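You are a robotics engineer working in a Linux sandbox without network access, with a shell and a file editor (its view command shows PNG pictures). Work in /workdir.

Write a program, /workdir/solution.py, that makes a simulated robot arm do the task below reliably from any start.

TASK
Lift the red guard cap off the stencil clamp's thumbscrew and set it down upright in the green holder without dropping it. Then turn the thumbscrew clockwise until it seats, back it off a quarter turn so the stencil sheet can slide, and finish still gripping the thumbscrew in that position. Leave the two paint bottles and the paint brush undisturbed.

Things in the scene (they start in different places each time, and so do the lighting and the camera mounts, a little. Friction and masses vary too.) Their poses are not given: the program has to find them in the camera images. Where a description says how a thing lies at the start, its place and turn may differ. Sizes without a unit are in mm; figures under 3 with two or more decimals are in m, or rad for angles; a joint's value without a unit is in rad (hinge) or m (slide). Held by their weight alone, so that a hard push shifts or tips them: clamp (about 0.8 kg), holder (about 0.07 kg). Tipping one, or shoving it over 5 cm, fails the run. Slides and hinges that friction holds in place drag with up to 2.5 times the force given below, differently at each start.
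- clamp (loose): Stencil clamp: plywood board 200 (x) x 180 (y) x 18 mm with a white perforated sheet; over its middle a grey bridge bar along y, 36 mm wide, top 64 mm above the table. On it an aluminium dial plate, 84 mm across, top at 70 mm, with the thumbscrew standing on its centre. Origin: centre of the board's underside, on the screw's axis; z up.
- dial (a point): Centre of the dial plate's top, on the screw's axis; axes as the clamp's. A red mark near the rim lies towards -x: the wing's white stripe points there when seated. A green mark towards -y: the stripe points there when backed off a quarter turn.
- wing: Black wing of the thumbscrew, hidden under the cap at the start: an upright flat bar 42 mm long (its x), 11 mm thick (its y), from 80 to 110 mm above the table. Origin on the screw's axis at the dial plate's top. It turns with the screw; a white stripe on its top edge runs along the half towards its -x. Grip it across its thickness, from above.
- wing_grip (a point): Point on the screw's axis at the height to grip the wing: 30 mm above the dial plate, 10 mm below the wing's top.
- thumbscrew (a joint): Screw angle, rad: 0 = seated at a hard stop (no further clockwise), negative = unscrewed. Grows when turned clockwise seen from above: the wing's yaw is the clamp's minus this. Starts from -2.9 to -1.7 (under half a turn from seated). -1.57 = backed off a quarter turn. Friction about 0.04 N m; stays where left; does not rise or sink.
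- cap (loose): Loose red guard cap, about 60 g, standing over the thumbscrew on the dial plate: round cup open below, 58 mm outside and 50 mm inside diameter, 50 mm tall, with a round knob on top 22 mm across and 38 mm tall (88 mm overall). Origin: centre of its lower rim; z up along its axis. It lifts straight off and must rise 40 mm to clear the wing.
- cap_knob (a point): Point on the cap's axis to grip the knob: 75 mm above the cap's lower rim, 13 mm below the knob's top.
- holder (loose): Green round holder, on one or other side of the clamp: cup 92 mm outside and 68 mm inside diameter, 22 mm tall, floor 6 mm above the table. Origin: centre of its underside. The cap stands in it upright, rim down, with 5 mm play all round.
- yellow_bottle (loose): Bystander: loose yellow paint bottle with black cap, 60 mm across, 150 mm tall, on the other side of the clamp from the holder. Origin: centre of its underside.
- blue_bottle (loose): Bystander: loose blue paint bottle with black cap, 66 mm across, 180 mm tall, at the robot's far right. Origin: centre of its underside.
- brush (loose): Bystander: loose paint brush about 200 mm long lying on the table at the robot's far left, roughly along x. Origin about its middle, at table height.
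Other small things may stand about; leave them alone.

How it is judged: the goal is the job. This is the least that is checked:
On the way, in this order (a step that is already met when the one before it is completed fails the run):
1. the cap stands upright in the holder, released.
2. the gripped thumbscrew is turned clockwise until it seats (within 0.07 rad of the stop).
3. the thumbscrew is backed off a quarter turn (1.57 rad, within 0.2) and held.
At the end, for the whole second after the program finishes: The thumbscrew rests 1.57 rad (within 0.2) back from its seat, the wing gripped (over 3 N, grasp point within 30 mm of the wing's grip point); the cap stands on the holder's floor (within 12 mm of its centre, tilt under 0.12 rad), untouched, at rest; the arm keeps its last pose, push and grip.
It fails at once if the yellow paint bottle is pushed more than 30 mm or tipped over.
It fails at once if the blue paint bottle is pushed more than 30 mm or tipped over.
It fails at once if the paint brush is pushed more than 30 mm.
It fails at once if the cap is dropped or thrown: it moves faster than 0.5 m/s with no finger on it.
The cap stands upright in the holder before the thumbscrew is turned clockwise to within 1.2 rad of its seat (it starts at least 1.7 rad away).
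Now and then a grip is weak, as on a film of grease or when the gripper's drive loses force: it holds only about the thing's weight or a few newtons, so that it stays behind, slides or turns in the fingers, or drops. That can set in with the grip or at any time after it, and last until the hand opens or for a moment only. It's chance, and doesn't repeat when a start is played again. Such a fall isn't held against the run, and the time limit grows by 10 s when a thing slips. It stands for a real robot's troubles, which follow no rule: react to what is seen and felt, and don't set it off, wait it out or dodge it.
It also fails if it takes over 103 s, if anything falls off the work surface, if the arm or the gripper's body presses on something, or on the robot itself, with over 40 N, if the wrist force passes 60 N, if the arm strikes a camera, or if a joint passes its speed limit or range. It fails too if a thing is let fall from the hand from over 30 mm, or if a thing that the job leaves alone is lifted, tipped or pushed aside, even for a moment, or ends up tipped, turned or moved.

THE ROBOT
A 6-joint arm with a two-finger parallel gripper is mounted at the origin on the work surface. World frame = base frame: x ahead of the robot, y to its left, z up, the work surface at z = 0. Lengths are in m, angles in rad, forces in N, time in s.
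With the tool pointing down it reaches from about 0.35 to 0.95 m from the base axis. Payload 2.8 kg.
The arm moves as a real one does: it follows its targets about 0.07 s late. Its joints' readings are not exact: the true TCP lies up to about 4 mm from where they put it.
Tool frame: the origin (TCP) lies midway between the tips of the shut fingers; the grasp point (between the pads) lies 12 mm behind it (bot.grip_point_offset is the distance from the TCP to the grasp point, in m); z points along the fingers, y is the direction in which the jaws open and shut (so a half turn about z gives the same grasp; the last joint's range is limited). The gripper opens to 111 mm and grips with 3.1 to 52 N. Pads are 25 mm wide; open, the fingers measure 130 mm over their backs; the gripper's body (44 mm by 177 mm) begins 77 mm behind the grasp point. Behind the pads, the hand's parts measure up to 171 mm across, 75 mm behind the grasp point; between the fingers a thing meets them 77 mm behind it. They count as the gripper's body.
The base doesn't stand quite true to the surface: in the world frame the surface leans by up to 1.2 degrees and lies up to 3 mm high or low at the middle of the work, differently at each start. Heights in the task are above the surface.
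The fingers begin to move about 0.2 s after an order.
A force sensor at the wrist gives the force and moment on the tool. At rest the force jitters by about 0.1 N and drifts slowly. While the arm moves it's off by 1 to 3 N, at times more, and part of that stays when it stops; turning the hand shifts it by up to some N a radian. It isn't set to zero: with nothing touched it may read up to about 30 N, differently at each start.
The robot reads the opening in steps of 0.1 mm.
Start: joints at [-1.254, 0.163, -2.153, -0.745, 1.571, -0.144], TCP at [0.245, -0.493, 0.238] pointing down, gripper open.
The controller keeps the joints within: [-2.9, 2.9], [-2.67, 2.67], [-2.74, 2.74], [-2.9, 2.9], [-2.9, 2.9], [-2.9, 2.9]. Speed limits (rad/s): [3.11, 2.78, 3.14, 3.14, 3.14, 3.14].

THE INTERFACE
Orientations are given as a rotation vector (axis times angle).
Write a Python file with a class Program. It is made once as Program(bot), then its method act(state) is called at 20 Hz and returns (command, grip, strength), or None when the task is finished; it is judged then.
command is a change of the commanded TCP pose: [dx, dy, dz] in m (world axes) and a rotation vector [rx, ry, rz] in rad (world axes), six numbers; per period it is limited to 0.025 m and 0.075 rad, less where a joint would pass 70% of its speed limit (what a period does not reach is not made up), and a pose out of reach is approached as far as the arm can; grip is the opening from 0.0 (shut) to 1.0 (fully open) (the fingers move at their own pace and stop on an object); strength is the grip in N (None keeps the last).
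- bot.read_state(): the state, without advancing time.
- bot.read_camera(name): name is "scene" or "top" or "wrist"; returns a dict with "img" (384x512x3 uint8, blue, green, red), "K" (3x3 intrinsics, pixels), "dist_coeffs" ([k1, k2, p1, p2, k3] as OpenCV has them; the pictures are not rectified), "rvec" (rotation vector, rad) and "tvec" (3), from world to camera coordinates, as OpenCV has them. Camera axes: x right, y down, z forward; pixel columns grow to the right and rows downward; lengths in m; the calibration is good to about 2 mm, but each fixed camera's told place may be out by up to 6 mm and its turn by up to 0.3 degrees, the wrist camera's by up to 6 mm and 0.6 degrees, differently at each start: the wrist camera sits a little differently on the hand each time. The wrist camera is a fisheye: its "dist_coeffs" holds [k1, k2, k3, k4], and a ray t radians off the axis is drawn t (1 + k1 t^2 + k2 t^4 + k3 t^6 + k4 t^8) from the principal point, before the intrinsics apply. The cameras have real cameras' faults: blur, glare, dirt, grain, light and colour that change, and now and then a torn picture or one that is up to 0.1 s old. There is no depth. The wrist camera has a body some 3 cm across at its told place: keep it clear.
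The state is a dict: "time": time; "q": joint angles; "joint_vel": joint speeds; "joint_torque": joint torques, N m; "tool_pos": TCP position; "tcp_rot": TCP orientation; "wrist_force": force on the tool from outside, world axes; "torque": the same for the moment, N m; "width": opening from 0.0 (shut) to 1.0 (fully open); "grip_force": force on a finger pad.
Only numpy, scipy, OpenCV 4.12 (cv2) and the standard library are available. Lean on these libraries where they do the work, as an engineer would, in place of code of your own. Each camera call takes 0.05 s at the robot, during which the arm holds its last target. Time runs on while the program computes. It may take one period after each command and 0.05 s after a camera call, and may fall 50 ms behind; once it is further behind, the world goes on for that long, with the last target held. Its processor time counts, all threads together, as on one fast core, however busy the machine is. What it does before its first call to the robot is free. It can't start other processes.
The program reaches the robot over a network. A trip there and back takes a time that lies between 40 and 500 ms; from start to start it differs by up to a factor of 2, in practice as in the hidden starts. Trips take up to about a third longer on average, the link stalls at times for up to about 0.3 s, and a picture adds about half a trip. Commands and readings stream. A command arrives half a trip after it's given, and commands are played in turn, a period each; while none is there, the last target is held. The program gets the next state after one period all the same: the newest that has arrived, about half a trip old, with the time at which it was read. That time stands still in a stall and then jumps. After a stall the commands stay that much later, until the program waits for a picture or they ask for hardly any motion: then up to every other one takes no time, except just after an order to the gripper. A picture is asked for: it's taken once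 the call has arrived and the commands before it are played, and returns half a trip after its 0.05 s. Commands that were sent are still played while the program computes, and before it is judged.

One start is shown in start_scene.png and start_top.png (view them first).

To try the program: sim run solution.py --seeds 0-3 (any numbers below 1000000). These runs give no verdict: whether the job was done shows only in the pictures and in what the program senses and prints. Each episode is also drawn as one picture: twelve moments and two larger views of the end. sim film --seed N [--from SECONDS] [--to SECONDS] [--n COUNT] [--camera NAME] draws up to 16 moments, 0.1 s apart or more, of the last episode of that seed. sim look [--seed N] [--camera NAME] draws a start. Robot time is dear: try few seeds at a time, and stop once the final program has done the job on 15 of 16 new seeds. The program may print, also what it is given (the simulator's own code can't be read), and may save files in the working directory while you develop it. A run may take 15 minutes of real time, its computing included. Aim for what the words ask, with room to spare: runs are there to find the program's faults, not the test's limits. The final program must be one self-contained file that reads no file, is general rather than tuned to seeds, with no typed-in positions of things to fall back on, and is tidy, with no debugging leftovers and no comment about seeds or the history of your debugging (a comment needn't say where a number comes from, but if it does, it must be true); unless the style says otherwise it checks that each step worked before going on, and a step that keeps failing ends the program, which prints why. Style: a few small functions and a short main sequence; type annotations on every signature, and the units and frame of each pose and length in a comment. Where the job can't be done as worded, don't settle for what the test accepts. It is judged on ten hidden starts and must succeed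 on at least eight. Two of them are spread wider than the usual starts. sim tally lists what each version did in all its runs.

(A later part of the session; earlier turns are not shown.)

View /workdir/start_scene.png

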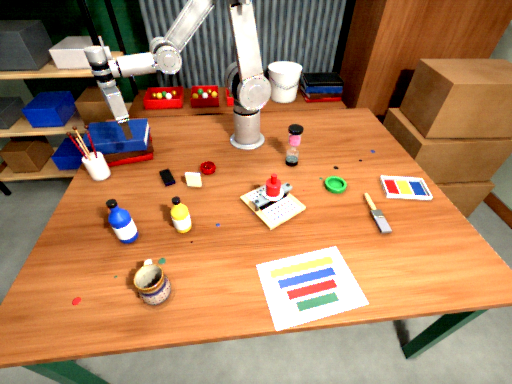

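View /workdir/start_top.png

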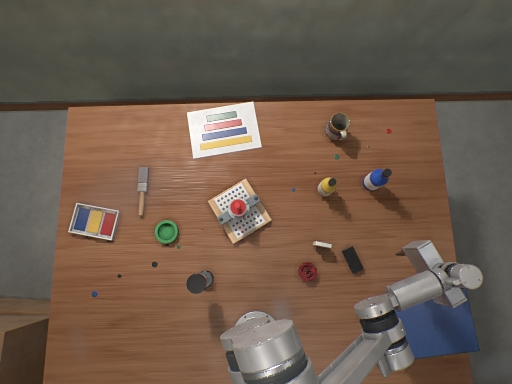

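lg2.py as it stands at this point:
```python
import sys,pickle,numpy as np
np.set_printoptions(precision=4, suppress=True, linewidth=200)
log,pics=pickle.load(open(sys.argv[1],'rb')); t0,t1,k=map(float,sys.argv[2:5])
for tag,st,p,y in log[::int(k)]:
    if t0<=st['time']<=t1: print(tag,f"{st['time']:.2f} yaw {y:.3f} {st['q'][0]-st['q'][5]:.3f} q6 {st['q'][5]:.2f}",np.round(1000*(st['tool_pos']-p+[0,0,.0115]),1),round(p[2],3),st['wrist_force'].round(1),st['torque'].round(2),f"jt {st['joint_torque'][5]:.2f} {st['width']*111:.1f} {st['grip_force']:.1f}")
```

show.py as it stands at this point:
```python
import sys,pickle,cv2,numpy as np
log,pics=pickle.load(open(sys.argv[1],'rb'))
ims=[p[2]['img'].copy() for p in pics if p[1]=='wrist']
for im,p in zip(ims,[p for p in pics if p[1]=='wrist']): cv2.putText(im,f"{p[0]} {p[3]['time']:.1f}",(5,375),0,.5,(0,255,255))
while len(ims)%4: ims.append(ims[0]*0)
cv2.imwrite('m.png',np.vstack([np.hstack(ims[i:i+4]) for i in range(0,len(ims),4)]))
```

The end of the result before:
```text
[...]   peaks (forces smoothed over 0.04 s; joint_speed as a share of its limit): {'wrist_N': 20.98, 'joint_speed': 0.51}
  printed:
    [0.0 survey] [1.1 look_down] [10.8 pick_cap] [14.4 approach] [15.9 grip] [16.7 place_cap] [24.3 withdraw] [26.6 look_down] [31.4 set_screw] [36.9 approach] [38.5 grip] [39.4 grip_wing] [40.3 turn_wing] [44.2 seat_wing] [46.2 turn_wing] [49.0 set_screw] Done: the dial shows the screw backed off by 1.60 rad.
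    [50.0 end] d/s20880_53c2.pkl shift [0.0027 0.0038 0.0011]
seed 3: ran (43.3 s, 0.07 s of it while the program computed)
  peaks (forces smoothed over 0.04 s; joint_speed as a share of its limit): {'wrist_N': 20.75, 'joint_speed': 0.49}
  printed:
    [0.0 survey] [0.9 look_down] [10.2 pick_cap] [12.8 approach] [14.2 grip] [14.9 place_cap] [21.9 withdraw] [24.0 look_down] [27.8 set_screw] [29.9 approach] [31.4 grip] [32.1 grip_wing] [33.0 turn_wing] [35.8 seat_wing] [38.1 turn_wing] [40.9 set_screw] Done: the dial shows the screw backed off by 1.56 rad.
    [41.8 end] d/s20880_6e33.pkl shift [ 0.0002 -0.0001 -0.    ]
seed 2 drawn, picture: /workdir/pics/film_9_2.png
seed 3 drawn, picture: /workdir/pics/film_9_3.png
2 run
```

```bash
cd /workdir; python3 lg2.py d/s20880_53c2.pkl 39 52 3;  python3 lg2.py d/s20880_6e33.pkl 35.5 40 3; python3 lg2.py d/s20880_53c2.pkl 15.5 25 4;python3 show.py d/s20880_53c2.pkl
```

View /workdir/m.png

View /workdir/pics/film_9_3.png

```text
grip 39.13 yaw 2.020 2.020 q6 -2.47 [-0.2 -0.2 -0.2] 0.1 [ -2.7  -2.8 -15.3] [-0.06  0.21 -0.02] jt -0.34 43.3 0.0
grip 39.26 yaw 2.020 2.020 q6 -2.47 [-0.2 -0.2 -0.2] 0.1 [ -2.8  -2.8 -15.3] [-0.06  0.2  -0.03] jt -0.30 28.6 0.0
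grip_wing 39.42 yaw 2.020 2.020 q6 -2.47 [-0.1 -0.3  0.7] 0.1 [ -4.5  -4.6 -21.1] [-0.22  0.42 -0.02] jt -0.31 10.9 20.0
grip_wing 39.56 yaw 2.020 2.020 q6 -2.47 [-0.3 -0.1  1.5] 0.099 [ -2.7  -3.  -22.9] [-0.03  0.13 -0.05] jt -0.24 10.9 20.0
grip_wing 39.71 yaw 2.020 2.020 q6 -2.47 [-0.2 -0.1  1.8] 0.099 [ -2.5  -2.9 -23.1] [-0.01  0.11 -0.03] jt -0.20 10.9 19.9
grip_wing 39.88 yaw 2.020 2.020 q6 -2.47 [-0.2 -0.1  2.2] 0.098 [ -2.9  -2.7 -23.8] [ 0.04  0.2  -0.02] jt -0.20 10.9 19.9
grip_wing 40.02 yaw 2.020 2.020 q6 -2.47 [ 0.7 -0.6  3.4] 0.098 [ -3.2  -3.  -23. ] [-0.04  0.24 -0.04] jt -0.15 10.9 20.0
grip_wing 40.17 yaw 2.020 2.020 q6 -2.47 [ 0.8 -0.6  3.3] 0.098 [ -2.6  -3.2 -23.5] [ 0.    0.18 -0.03] jt -0.03 10.9 19.9
turn_wing 40.31 yaw 2.015 2.020 q6 -2.47 [ 0.9 -0.7  2.6] 0.098 [-6.3 -0.9 -9.6] [ 0.43  1.01 -0.02] jt 0.01 10.9 20.0
turn_wing 40.48 yaw 1.989 2.020 q6 -2.47 [ 1.2 -0.8  2.5] 0.098 [-8.4 -0.3 -2.8] [ 0.64  1.44 -0.01] jt -0.03 10.9 20.0
turn_wing 40.63 yaw 1.941 2.020 q6 -2.47 [ 1.4 -0.9  2.4] 0.098 [-9.6  0.2  0. ] [ 0.74  1.67 -0.02] jt -0.11 10.9 20.0
turn_wing 40.77 yaw 1.872 2.018 q6 -2.47 [ 1.5 -1.   2.2] 0.098 [-10.6   0.8   2.3] [0.79 1.81 0.05] jt 0.96 10.9 20.0
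turn_wing 40.93 yaw 1.784 2.000 q6 -2.45 [ 1.5 -1.   2. ] 0.098 [-10.    1.1   1.8] [0.8  1.86 0.06] jt 0.84 10.9 20.0
turn_wing 41.02 yaw 1.677 1.981 q6 -2.43 [ 1.5 -1.   1.9] 0.098 [-10.3   0.8   2.7] [0.81 1.87 0.06] jt 0.92 10.9 20.0
turn_wing 41.23 yaw 1.555 1.902 q6 -2.36 [ 1.5 -1.   1.7] 0.098 [-11.    0.9   3.5] [0.83 1.94 0.06] jt 1.06 10.9 20.0
turn_wing 41.37 yaw 1.418 1.826 q6 -2.28 [ 1.5 -1.   1.5] 0.098 [-11.4   0.7   2.4] [0.84 2.02 0.05] jt 1.04 10.9 20.0
turn_wing 41.50 yaw 1.271 1.739 q6 -2.19 [ 1.5 -1.   1.4] 0.099 [-11.    0.7   2.8] [0.88 2.09 0.05] jt 0.95 10.9 20.0
turn_wing 41.67 yaw 1.115 1.605 q6 -2.06 [ 1.5 -1.   1.2] 0.099 [-9.  -0.5  1.4] [0.73 1.71 0.03] jt 1.06 10.9 20.0
turn_wing 41.79 yaw 0.954 1.504 q6 -1.96 [ 1.5 -1.   1.1] 0.099 [-9.3  0.9  0.3] [0.77 1.81 0.04] jt 1.09 10.9 20.0
turn_wing 41.95 yaw 0.790 1.355 q6 -1.81 [ 1.5 -1.   0.9] 0.099 [-7.9  0.3  0.2] [0.71 1.68 0.04] jt 1.05 10.9 20.0
turn_wing 42.13 yaw 0.626 1.168 q6 -1.62 [ 1.5 -1.   0.8] 0.099 [-9. -0. -0.] [0.77 1.73 0.05] jt 1.10 10.9 20.1
turn_wing 42.25 yaw 0.466 1.044 q6 -1.50 [ 1.5 -1.   0.7] 0.099 [-7.6 -1.   0.8] [0.8  1.73 0.03] jt 1.03 10.9 20.1
turn_wing 42.42 yaw 0.313 0.863 q6 -1.32 [ 1.5 -1.   0.5] 0.099 [-7.9 -0.2 -0. ] [0.86 1.75 0.05] jt 1.05 10.9 20.1
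turn_wing 42.58 yaw 0.169 0.690 q6 -1.14 [ 1.5 -1.   0.4] 0.1 [-6.4 -0.2 -1.9] [0.82 1.44 0.05] jt 1.07 11.0 20.1
turn_wing 42.70 yaw 0.037 0.555 q6 -1.01 [ 1.5 -1.   0.3] 0.1 [-7.5 -1.2 -1.9] [0.86 1.44 0.05] jt 1.15 11.0 20.1
turn_wing 42.86 yaw -0.081 0.390 q6 -0.84 [ 1.5 -1.   0.3] 0.1 [-5.2 -0.8 -3.1] [0.84 1.19 0.06] jt 0.88 11.0 20.1
turn_wing 43.03 yaw -0.181 0.217 q6 -0.67 [ 1.5 -1.   0.2] 0.1 [-5.  -1.1 -2.5] [0.89 1.2  0.08] jt 0.91 11.0 20.1
turn_wing 43.15 yaw -0.264 0.110 q6 -0.56 [ 1.5 -1.   0.1] 0.1 [-4.6 -0.9 -2.2] [0.83 1.   0.09] jt 0.95 11.0 20.1
turn_wing 43.33 yaw -0.326 -0.035 q6 -0.42 [ 1.5 -1.   0. ] 0.1 [-4.7 -0.4 -3.7] [0.86 0.97 0.09] jt 0.87 11.0 20.1
turn_wing 43.45 yaw -0.366 -0.126 q6 -0.33 [ 1.5 -1.   0. ] 0.1 [-3.7 -0.1 -5.3] [0.8  0.75 0.08] jt 0.89 11.0 20.0
turn_wing 43.57 yaw -0.385 -0.199 q6 -0.25 [ 1.5 -1.  -0. ] 0.1 [-4.  -1.9 -4.5] [0.81 0.79 0.1 ] jt 0.76 11.0 20.0
turn_wing 43.77 yaw -0.386 -0.298 q6 -0.16 [ 1.5 -1.  -0.1] 0.1 [-2.9 -1.7 -5.2] [0.73 0.61 0.1 ] jt 0.83 11.0 20.0
turn_wing 43.80 yaw -0.386 -0.311 q6 -0.14 [ 1.5 -1.  -0.1] 0.1 [-2.3 -1.4 -5.8] [0.74 0.6  0.09] jt 0.87 11.0 20.0
turn_wing 44.08 yaw -0.386 -0.378 q6 -0.08 [ 1.5 -1.  -0.1] 0.1 [-1.9 -2.7 -6.9] [0.67 0.44 0.1 ] jt 0.77 11.0 20.0
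seat_wing 44.23 yaw -0.394 -0.384 q6 -0.07 [ 1.5 -1.  -0.1] 0.1 [-2.4 -2.6 -7. ] [0.66 0.43 0.09] jt 0.76 11.0 20.0
seat_wing 44.38 yaw -0.406 -0.384 q6 -0.07 [ 1.5 -1.  -0.1] 0.1 [-2.2 -2.5 -7.1] [0.66 0.45 0.09] jt 0.76 11.0 20.0
seat_wing 44.52 yaw -0.418 -0.385 q6 -0.07 [ 1.5 -1.  -0.1] 0.1 [-2.5 -2.6 -7. ] [0.65 0.45 0.09] jt 0.85 11.0 20.0
seat_wing 44.67 yaw -0.430 -0.393 q6 -0.06 [ 1.5 -1.  -0.1] 0.1 [-2.4 -2.1 -7.1] [0.65 0.46 0.1 ] jt 0.80 11.0 20.0
seat_wing 44.82 yaw -0.441 -0.405 q6 -0.05 [ 1.5 -1.  -0.1] 0.1 [-2.6 -2.3 -6.6] [0.65 0.45 0.09] jt 0.87 11.0 20.0
seat_wing 44.98 yaw -0.453 -0.417 q6 -0.04 [ 1.5 -1.  -0.1] 0.1 [-2.8 -2.8 -6.8] [0.66 0.47 0.1 ] jt 0.74 10.9 20.0
seat_wing 45.12 yaw -0.465 -0.429 q6 -0.02 [ 1.5 -1.  -0.1] 0.1 [-2.5 -2.1 -6.4] [0.65 0.47 0.1 ] jt 0.87 10.9 20.0
seat_wing 45.28 yaw -0.477 -0.442 q6 -0.01 [ 1.5 -1.  -0.1] 0.1 [-2.5 -2.4 -7. ] [0.65 0.39 0.09] jt 0.77 10.9 20.0
seat_wing 45.38 yaw -0.489 -0.450 q6 -0.00 [ 1.5 -1.  -0.1] 0.1 [-2.  -2.8 -7.6] [0.58 0.3  0.09] jt 0.82 10.9 20.0
seat_wing 45.49 yaw -0.501 -0.456 q6 0.00 [ 1.5 -1.  -0. ] 0.1 [-2.  -2.8 -7.8] [0.59 0.31 0.1 ] jt 0.96 10.9 20.0
seat_wing 45.67 yaw -0.513 -0.469 q6 0.02 [ 1.5 -1.  -0. ] 0.1 [-1.7 -3.2 -7.5] [0.59 0.33 0.11] jt 0.80 10.9 20.0
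seat_wing 45.87 yaw -0.524 -0.484 q6 0.03 [ 1.5 -1.  -0. ] 0.1 [-2.  -2.8 -7.3] [0.57 0.34 0.11] jt 0.84 10.9 20.0
seat_wing 46.03 yaw -0.536 -0.497 q6 0.04 [ 1.5 -1.  -0. ] 0.1 [-2.  -3.1 -7.3] [0.6  0.34 0.11] jt 0.78 10.9 20.0
seat_wing 46.14 yaw -0.548 -0.505 q6 0.05 [ 1.5 -1.  -0. ] 0.1 [-1.7 -2.5 -7.4] [0.7  0.3  0.24] jt 1.01 11.0 20.0
turn_wing 46.27 yaw -0.531 -0.515 q6 0.06 [ 1.5 -1.   0. ] 0.1 [-1.5 -3.2 -8.3] [0.45 0.24 0.42] jt 1.08 11.0 20.1
turn_wing 46.44 yaw -0.481 -0.529 q6 0.07 [ 1.5 -1.   0.1] 0.1 [-0.6 -3.7 -8.6] [0.41 0.01 0.36] jt 0.96 11.0 20.1
turn_wing 46.60 yaw -0.401 -0.541 q6 0.09 [ 1.5 -1.   0.1] 0.1 [-0.4 -3.5 -9.1] [0.42 0.01 0.34] jt 1.05 11.0 20.1
turn_wing 46.72 yaw -0.293 -0.544 q6 0.09 [ 1.5 -1.   0.1] 0.1 [-0.5 -3.2 -9. ] [0.45 0.01 0.34] jt -0.39 11.0 20.0
turn_wing 46.93 yaw -0.161 -0.492 q6 0.04 [ 1.6 -1.   0.2] 0.1 [ 1.5 -3.4 -9.6] [ 0.66 -0.26 -0.06] jt -0.90 10.9 20.0
turn_wing 47.08 yaw -0.013 -0.416 q6 -0.04 [ 1.6 -1.   0.2] 0.1 [ 1.1 -2.5 -9.4] [ 0.65 -0.3  -0.07] jt -1.00 10.9 20.0
turn_wing 47.22 yaw 0.147 -0.325 q6 -0.13 [ 1.6 -1.   0.3] 0.1 [  0.9  -2.2 -10.3] [ 0.66 -0.34 -0.06] jt -1.07 11.0 20.0
turn_wing 47.38 yaw 0.312 -0.184 q6 -0.27 [ 1.6 -1.   0.4] 0.1 [  1.   -2.1 -10.5] [ 0.68 -0.38 -0.08] jt -1.04 11.0 20.0
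turn_wing 47.53 yaw 0.474 -0.038 q6 -0.42 [ 1.6 -1.   0.4] 0.1 [ 1.3 -1.7 -9.5] [ 0.73 -0.42 -0.07] jt -1.11 11.0 20.0
turn_wing 47.68 yaw 0.627 0.120 q6 -0.57 [ 1.6 -1.   0.5] 0.1 [ 1.7 -0.8 -9.6] [ 0.79 -0.42 -0.08] jt -1.12 11.0 20.0
turn_wing 47.81 yaw 0.765 0.257 q6 -0.71 [ 1.6 -1.   0.5] 0.1 [ 1.4 -1.1 -9.4] [ 0.85 -0.41 -0.09] jt -1.06 11.0 20.0
turn_wing 47.98 yaw 0.881 0.438 q6 -0.89 [ 1.6 -1.   0.5] 0.099 [ 1.  -0.5 -9.7] [ 0.95 -0.37 -0.1 ] jt -1.01 11.0 20.0
turn_wing 48.12 yaw 0.971 0.585 q6 -1.04 [ 1.6 -1.   0.6] 0.099 [ 1.5 -0.7 -9. ] [ 1.04 -0.31 -0.11] jt -1.02 11.0 20.0
turn_wing 48.27 yaw 1.032 0.727 q6 -1.18 [ 1.6 -1.   0.6] 0.099 [ 0.3  0.7 -9. ] [ 1.13 -0.22 -0.11] jt -0.98 10.9 20.0
turn_wing 48.42 yaw 1.060 0.850 q6 -1.30 [ 1.6 -0.9  0.7] 0.099 [ 0.4  1.6 -8.4] [ 1.21 -0.15 -0.11] jt -0.76 10.9 20.0
turn_wing 48.51 yaw 1.062 0.912 q6 -1.37 [ 1.6 -0.9  0.7] 0.099 [-0.3  1.7 -8.2] [ 1.24 -0.11 -0.11] jt -0.87 10.9 20.0
turn_wing 48.72 yaw 1.062 1.016 q6 -1.47 [ 1.6 -0.9  0.7] 0.099 [-0.3  2.7 -8.3] [ 1.3  -0.01 -0.1 ] jt -0.79 10.9 20.0
turn_wing 48.85 yaw 1.062 1.050 q6 -1.50 [ 1.6 -0.9  0.8] 0.099 [-1.   2.5 -8.3] [ 1.32  0.   -0.1 ] jt -0.73 10.9 20.0
set_screw 48.98 yaw 1.062 1.060 q6 -1.51 [ 1.6 -0.9  0.8] 0.099 [-0.9  2.4 -8.2] [ 1.33 -0.   -0.1 ] jt -0.74 10.9 20.0
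set_screw 49.68 yaw 1.062 1.060 q6 -1.51 [ 1.6 -0.9  0.8] 0.099 [-0.8  2.3 -8.1] [ 1.33  0.   -0.11] jt -0.82 10.9 20.0
set_screw 49.86 yaw 1.062 1.060 q6 -1.51 [ 1.6 -0.9  0.8] 0.099 [-0.8  2.4 -8.1] [ 1.34  0.   -0.1 ] jt -0.80 10.9 20.0
set_screw 49.98 yaw 1.062 1.060 q6 -1.51 [ 1.6 -0.9  0.9] 0.099 [-0.9  2.4 -8.2] [ 1.34 -0.01 -0.09] jt -0.80 10.9 20.0
turn_wing 35.59 yaw 0.225 0.252 q6 -0.50 [ 1.4 -0.8  2.1] 0.098 [-2.8  3.5 13.7] [0.92 1.07 0.09] jt 0.74 10.9 20.0
turn_wing 35.73 yaw 0.225 0.229 q6 -0.48 [ 1.4 -0.8  2. ] 0.098 [-1.   2.5 12.1] [0.74 0.76 0.09] jt 0.65 10.9 20.0
seat_wing 35.90 yaw 0.213 0.225 q6 -0.47 [ 1.4 -0.8  2. ] 0.098 [-1.2  2.8 11.9] [0.77 0.77 0.09] jt 0.83 10.9 20.0
seat_wing 36.02 yaw 0.201 0.225 q6 -0.47 [ 1.4 -0.8  1.9] 0.098 [-1.3  2.7 12. ] [0.76 0.78 0.09] jt 0.89 10.9 20.0
seat_wing 36.18 yaw 0.189 0.217 q6 -0.47 [ 1.4 -0.8  1.8] 0.098 [-1.5  3.3 12. ] [0.77 0.79 0.09] jt 0.85 10.9 20.0
seat_wing 36.34 yaw 0.177 0.205 q6 -0.45 [ 1.4 -0.8  1.8] 0.098 [-1.8  3.2 12. ] [0.79 0.8  0.1 ] jt 0.83 10.9 20.0
seat_wing 36.47 yaw 0.165 0.195 q6 -0.44 [ 1.4 -0.8  1.7] 0.098 [-1.9  2.8 12.1] [0.81 0.81 0.1 ] jt 0.80 10.9 20.0
seat_wing 36.64 yaw 0.154 0.181 q6 -0.43 [ 1.4 -0.8  1.7] 0.098 [-2.   3.2 12.1] [0.83 0.81 0.1 ] jt 0.81 10.9 20.0
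seat_wing 36.78 yaw 0.142 0.173 q6 -0.42 [ 1.4 -0.8  1.6] 0.098 [-1.8  3.  12.1] [0.83 0.82 0.1 ] jt 1.00 10.9 20.0
seat_wing 36.93 yaw 0.130 0.162 q6 -0.41 [ 1.4 -0.8  1.6] 0.099 [-1.7  2.9 12.2] [0.85 0.83 0.1 ] jt 0.87 10.9 20.0
seat_wing 36.95 yaw 0.118 0.161 q6 -0.41 [ 1.4 -0.8  1.5] 0.099 [-1.6  3.2 12. ] [0.85 0.84 0.1 ] jt 0.93 10.9 20.0
seat_wing 37.25 yaw 0.106 0.139 q6 -0.39 [ 1.4 -0.8  1.5] 0.099 [-1.6  3.6 12.3] [0.9  0.83 0.1 ] jt 0.68 10.9 20.0
seat_wing 37.36 yaw 0.094 0.134 q6 -0.38 [ 1.4 -0.8  1.4] 0.099 [-1.2  3.4 12.7] [0.9  0.83 0.1 ] jt 0.85 10.9 20.0
seat_wing 37.52 yaw 0.082 0.121 q6 -0.37 [ 1.4 -0.8  1.3] 0.099 [-1.2  3.7 12.4] [0.92 0.84 0.1 ] jt 0.81 10.9 20.0
seat_wing 37.69 yaw 0.071 0.108 q6 -0.36 [ 1.4 -0.8  1.3] 0.099 [-1.7  3.5 12.1] [0.92 0.86 0.1 ] jt 0.83 10.9 20.0
seat_wing 37.84 yaw 0.059 0.096 q6 -0.35 [ 1.4 -0.8  1.2] 0.099 [-1.9  3.5 12.4] [0.95 0.86 0.09] jt 0.89 10.9 20.0
seat_wing 37.99 yaw 0.047 0.084 q6 -0.33 [ 1.4 -0.8  1.2] 0.099 [-1.7  3.9 12.2] [0.95 0.85 0.15] jt 0.94 10.9 20.0
turn_wing 38.13 yaw 0.050 0.074 q6 -0.32 [ 1.4 -0.8  1.1] 0.099 [1.4 2.1 9.3] [0.6  0.2  0.37] jt 1.12 11.0 20.1
turn_wing 38.23 yaw 0.089 0.066 q6 -0.32 [ 1.4 -0.9  1.2] 0.099 [ 3.8 -0.4  7.7] [ 0.19 -0.29  0.29] jt 1.03 10.9 20.0
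turn_wing 38.43 yaw 0.160 0.050 q6 -0.30 [ 1.4 -0.9  1.2] 0.099 [3.6 0.1 7.3] [ 0.19 -0.28  0.33] jt 0.98 11.0 20.0
turn_wing 38.57 yaw 0.259 0.045 q6 -0.29 [ 1.4 -0.9  1.2] 0.099 [ 3.8 -0.3  7.5] [ 0.19 -0.29  0.29] jt -0.06 10.9 20.0
turn_wing 38.72 yaw 0.383 0.070 q6 -0.32 [ 1.4 -0.9  1.2] 0.099 [4.3 0.1 7.5] [ 0.14 -0.32 -0.08] jt -0.93 10.9 20.0
turn_wing 38.88 yaw 0.526 0.140 q6 -0.39 [ 1.4 -0.9  1.3] 0.099 [ 3.1 -1.   7.4] [ 0.03 -0.36 -0.09] jt -1.02 10.9 20.0
turn_wing 39.03 yaw 0.683 0.233 q6 -0.48 [ 1.4 -0.9  1.3] 0.099 [ 3.9 -1.4  7.6] [-0.12 -0.41 -0.08] jt -1.06 10.9 20.0
turn_wing 39.18 yaw 0.846 0.352 q6 -0.60 [ 1.4 -0.9  1.3] 0.099 [ 5.1 -3.1  7.3] [-0.3  -0.53 -0.1 ] jt -1.04 10.9 20.0
turn_wing 39.31 yaw 1.010 0.467 q6 -0.72 [ 1.4 -1.   1.4] 0.099 [ 4.9 -3.2  5.6] [-0.52 -0.64 -0.11] jt -1.03 10.9 20.0
turn_wing 39.47 yaw 1.166 0.627 q6 -0.88 [ 1.4 -1.   1.5] 0.099 [ 5.3 -3.   4.9] [-0.64 -0.68 -0.11] jt -1.11 10.9 20.0
turn_wing 39.65 yaw 1.310 0.826 q6 -1.07 [ 1.4 -1.   1.5] 0.099 [ 4.9 -2.8  4.9] [-0.66 -0.71 -0.12] jt -1.02 10.9 20.0
turn_wing 39.79 yaw 1.433 0.980 q6 -1.23 [ 1.4 -1.   1.6] 0.099 [ 4.3 -4.5  4.5] [-0.66 -0.74 -0.13] jt -1.07 10.9 20.0
turn_wing 39.95 yaw 1.533 1.146 q6 -1.40 [ 1.4 -1.   1.7] 0.098 [ 5.8 -3.9  4.6] [-0.66 -0.86 -0.12] jt -0.95 10.9 20.0
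approach 15.57 yaw -0.524 -0.524 q6 0.07 [-0.1 -0.6  8.3] 0.145 [ -0.7  -3.1 -15. ] [ 0.22 -0.15  0.03] jt 0.56 50.0 0.0
approach 15.79 yaw -0.524 -0.524 q6 0.07 [-0.2 -0.5  0.7] 0.145 [ -0.6  -3.  -15.1] [ 0.23 -0.14  0.02] jt 0.49 50.0 0.0
grip 15.95 yaw -0.524 -0.524 q6 0.07 [-0.1 -0.6  0.1] 0.145 [ -0.3  -3.  -15.2] [ 0.22 -0.15  0.01] jt 0.55 50.0 0.0
grip 16.18 yaw -0.524 -0.524 q6 0.07 [-0.1 -0.6  0.1] 0.145 [ -0.4  -3.  -15.2] [ 0.21 -0.15  0.02] jt 0.37 50.0 0.0
grip 16.33 yaw -0.524 -0.524 q6 0.07 [-0.1 -0.6  0.1] 0.145 [ -0.5  -2.9 -15.1] [ 0.21 -0.14  0.03] jt 0.39 50.0 0.0
grip 16.55 yaw -0.524 -0.524 q6 0.07 [-0.1 -0.6  0.1] 0.145 [ -0.3  -3.  -15.2] [ 0.21 -0.14  0.02] jt 0.32 39.5 0.0
place_cap 16.79 yaw -0.524 -0.524 q6 0.07 [-0.1 -0.6 -2.6] 0.148 [ -0.5  -3.2 -14.2] [ 0.22 -0.13  0.01] jt 0.33 21.8 10.0
place_cap 16.95 yaw -0.524 -0.524 q6 0.07 [ -0.1  -0.6 -13.6] 0.159 [ -0.3  -2.8 -14.6] [ 0.33 -0.2   0.02] jt 0.11 21.8 10.0
place_cap 17.19 yaw -0.524 -0.524 q6 0.07 [  0.   -0.6 -30. ] 0.175 [ -0.8  -3.3 -16.4] [ 0.22 -0.13  0.02] jt 0.13 21.8 10.0
place_cap 17.40 yaw -0.524 -0.524 q6 0.07 [ -2.8   0.7 -43.2] 0.193 [ -0.6  -2.9 -16.8] [ 0.24 -0.1   0.03] jt 0.15 21.8 10.0
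place_cap 17.58 yaw -0.524 -0.524 q6 0.07 [ -2.7   0.7 -44.1] 0.208 [  0.7  -3.4 -16. ] [ 0.22 -0.15  0.02] jt 0.19 21.8 10.0
place_cap 17.79 yaw -0.524 -0.524 q6 0.07 [ -2.4   0.5 -32.1] 0.215 [ -0.6  -3.7 -16.6] [ 0.22 -0.15  0.02] jt 0.17 21.8 10.0
place_cap 17.99 yaw -0.524 -0.524 q6 0.07 [ -1.9  -3.8 -14.9] 0.215 [ -0.6  -3.7 -15.8] [ 0.23 -0.13  0.03] jt 0.16 21.8 10.0
place_cap 18.18 yaw -0.524 -0.524 q6 0.07 [ -0.7 -22.1  -3.1] 0.215 [  0.5  -3.7 -15.8] [ 0.21 -0.14  0.03] jt 0.21 21.8 10.0
place_cap 18.40 yaw -0.524 -0.524 q6 0.07 [  1.6 -53.1   0.6] 0.215 [ -0.4  -3.1 -16.3] [ 0.21 -0.14  0.02] jt 0.81 21.8 10.0
place_cap 18.58 yaw -0.524 -0.529 q6 0.09 [  4.9 -86.5   1.6] 0.215 [ -0.3  -3.  -16.7] [ 0.18 -0.13  0.02] jt 0.75 21.8 10.0
place_cap 18.77 yaw -0.524 -0.526 q6 0.14 [   6.3 -108.1    2.3] 0.215 [  0.9  -1.7 -16.1] [ 0.2  -0.13  0.02] jt 0.82 21.8 10.0
place_cap 18.96 yaw -0.524 -0.525 q6 0.21 [   6.7 -122.3    2.2] 0.215 [  0.3  -2.3 -16.4] [ 0.21 -0.14  0.02] jt 0.80 21.8 10.0
place_cap 19.18 yaw -0.524 -0.525 q6 0.32 [   6.5 -116.5    2.5] 0.215 [ -0.2  -3.8 -16. ] [ 0.22 -0.15  0.03] jt 0.88 21.8 10.0
place_cap 19.38 yaw -0.524 -0.524 q6 0.41 [   6.  -112.     2.5] 0.215 [  0.4  -4.1 -17.6] [ 0.13 -0.16  0.03] jt 0.84 21.8 10.0
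place_cap 19.60 yaw -0.524 -0.524 q6 0.53 [  0.9 -85.5   1.8] 0.215 [ -0.5  -4.5 -16.9] [ 0.23 -0.12  0.02] jt 0.78 21.8 10.0
place_cap 19.72 yaw -0.524 -0.523 q6 0.59 [ -0.2 -68.7   1.6] 0.215 [ -0.8  -4.6 -16.1] [ 0.23 -0.14  0.03] jt 0.87 21.8 10.0
place_cap 20.00 yaw -0.524 -0.522 q6 0.70 [ -2.8 -22.6  13.8] 0.202 [ -1.   -4.5 -16. ] [ 0.25 -0.14  0.02] jt 0.63 21.8 10.0
place_cap 20.19 yaw -0.524 -0.522 q6 0.74 [-2.2 -5.  44.7] 0.17 [  0.   -2.8 -16. ] [ 0.26 -0.14  0.03] jt 0.77 21.8 10.0
place_cap 20.37 yaw -0.524 -0.523 q6 0.75 [-1.1 -0.3 75.6] 0.139 [ -0.9  -3.4 -16.9] [ 0.23 -0.11  0.03] jt 0.68 21.8 10.0
place_cap 20.58 yaw -0.524 -0.523 q6 0.75 [ 5.5  1.2 79.1] 0.126 [ -0.   -3.  -17.1] [ 0.21 -0.15  0.01] jt 0.64 21.8 10.0
place_cap 20.74 yaw -0.524 -0.523 q6 0.75 [ 5.   1.1 52. ] 0.126 [  0.5  -2.4 -15.3] [ 0.21 -0.12  0.03] jt 0.66 21.8 10.0
place_cap 20.90 yaw -0.524 -0.523 q6 0.75 [ 4.2  0.9 23.2] 0.126 [ -1.4  -4.6 -16.3] [ 0.21 -0.14  0.02] jt 0.63 21.8 10.0
place_cap 21.12 yaw -0.524 -0.523 q6 0.75 [ 2.3  0.5 -0.1] 0.126 [ -0.4  -3.2 -16.5] [ 0.21 -0.14  0.02] jt 0.70 21.8 10.0
place_cap 21.40 yaw -0.524 -0.523 q6 0.75 [0.7 0.2 4.7] 0.122 [ -0.2  -3.4 -16.5] [ 0.23 -0.15  0.02] jt 0.64 21.8 10.0
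place_cap 21.60 yaw -0.524 -0.523 q6 0.75 [ 0.3  0.1 11. ] 0.116 [ -0.4  -3.4 -16.1] [ 0.23 -0.14  0.04] jt 0.68 21.8 10.0
place_cap 21.70 yaw -0.524 -0.523 q6 0.75 [ 0.6  0.1 17.2] 0.11 [ -0.7  -3.7 -15.9] [ 0.21 -0.12  0.01] jt 0.53 21.8 10.0
place_cap 21.98 yaw -0.524 -0.523 q6 0.75 [ 0.6 -0.1 15.6] 0.104 [ -0.2  -4.2 -16.2] [ 0.22 -0.13  0.03] jt 0.56 21.8 10.0
place_cap 22.18 yaw -0.524 -0.523 q6 0.75 [ 0.1 -0.2 14.6] 0.098 [ -0.4  -2.9 -15.5] [ 0.21 -0.14  0.02] jt 0.54 21.8 10.0
place_cap 22.35 yaw -0.524 -0.523 q6 0.75 [ 0.1 -0.2 15.4] 0.092 [ -0.1  -3.2 -16.2] [ 0.22 -0.14  0.02] jt 0.50 21.8 10.0
place_cap 22.56 yaw -0.524 -0.523 q6 0.75 [-0.3 -0.3 12.5] 0.09 [ -0.1  -3.6 -16.5] [ 0.22 -0.13  0.03] jt 0.48 21.8 10.0
place_cap 22.74 yaw -0.524 -0.523 q6 0.75 [ 0.3 -0.1 10.2] 0.088 [ -0.4  -3.8 -15.7] [ 0.22 -0.14  0.03] jt 0.36 21.8 10.0
place_cap 22.99 yaw -0.524 -0.523 q6 0.75 [-0.5 -0.3  4.6] 0.085 [ -0.9  -3.5 -16.6] [ 0.22 -0.14  0.03] jt 0.33 21.8 10.0
place_cap 23.20 yaw -0.524 -0.523 q6 0.75 [ 0.3 -0.1  5.9] 0.084 [ -0.3  -3.3 -15.8] [ 0.21 -0.15  0.03] jt 0.24 21.8 10.0
place_cap 23.35 yaw -0.524 -0.523 q6 0.75 [ 0.2 -0.1  6.3] 0.082 [ -0.2  -3.1 -15.8] [ 0.22 -0.13  0.02] jt 0.37 21.8 10.0
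place_cap 23.59 yaw -0.524 -0.523 q6 0.75 [ 0.2 -0.2  5.7] 0.08 [ -0.2  -3.7 -13.9] [ 0.15 -0.1   0.02] jt 0.24 21.8 10.0
place_cap 23.76 yaw -0.524 -0.523 q6 0.75 [ 0.3 -0.2  6.1] 0.078 [ -0.6  -3.6 -14.2] [ 0.14 -0.09  0.03] jt 0.26 21.8 10.0
place_cap 24.00 yaw -0.524 -0.523 q6 0.75 [ 0.3 -0.1  5.6] 0.076 [ -0.6  -3.9 -14.4] [ 0.13 -0.09  0.02] jt 0.21 21.8 10.0
place_cap 24.20 yaw -0.524 -0.523 q6 0.75 [ 0.4 -0.2  2.4] 0.077 [-2.3 -6.3 -3.3] [-0.25  0.27  0.03] jt 0.11 21.8 10.0
withdraw 24.40 yaw -0.524 -0.523 q6 0.75 [ 1.2 -0.  -1.1] 0.08 [-4.7 -8.1  4.9] [-0.68  0.72  0.03] jt 0.10 21.8 10.0
withdraw 24.59 yaw -0.524 -0.523 q6 0.75 [ 1.3 -0.2 -2.8] 0.08 [-0.1 -7.4  4.5] [-0.52 -0.13  0.03] jt 0.16 21.8 10.0
withdraw 24.77 yaw -0.524 -0.523 q6 0.75 [-0.3 -0.4 -2.1] 0.08 [ -0.2  -3.1 -16.5] [ 0.21 -0.13  0.02] jt 0.15 21.8 10.0
withdraw 24.99 yaw -0.524 -0.523 q6 0.75 [-0.1 -0.4 -0.2] 0.08 [ -0.1  -3.2 -15.2] [ 0.22 -0.15  0.02] jt 0.12 25.9 0.0
```

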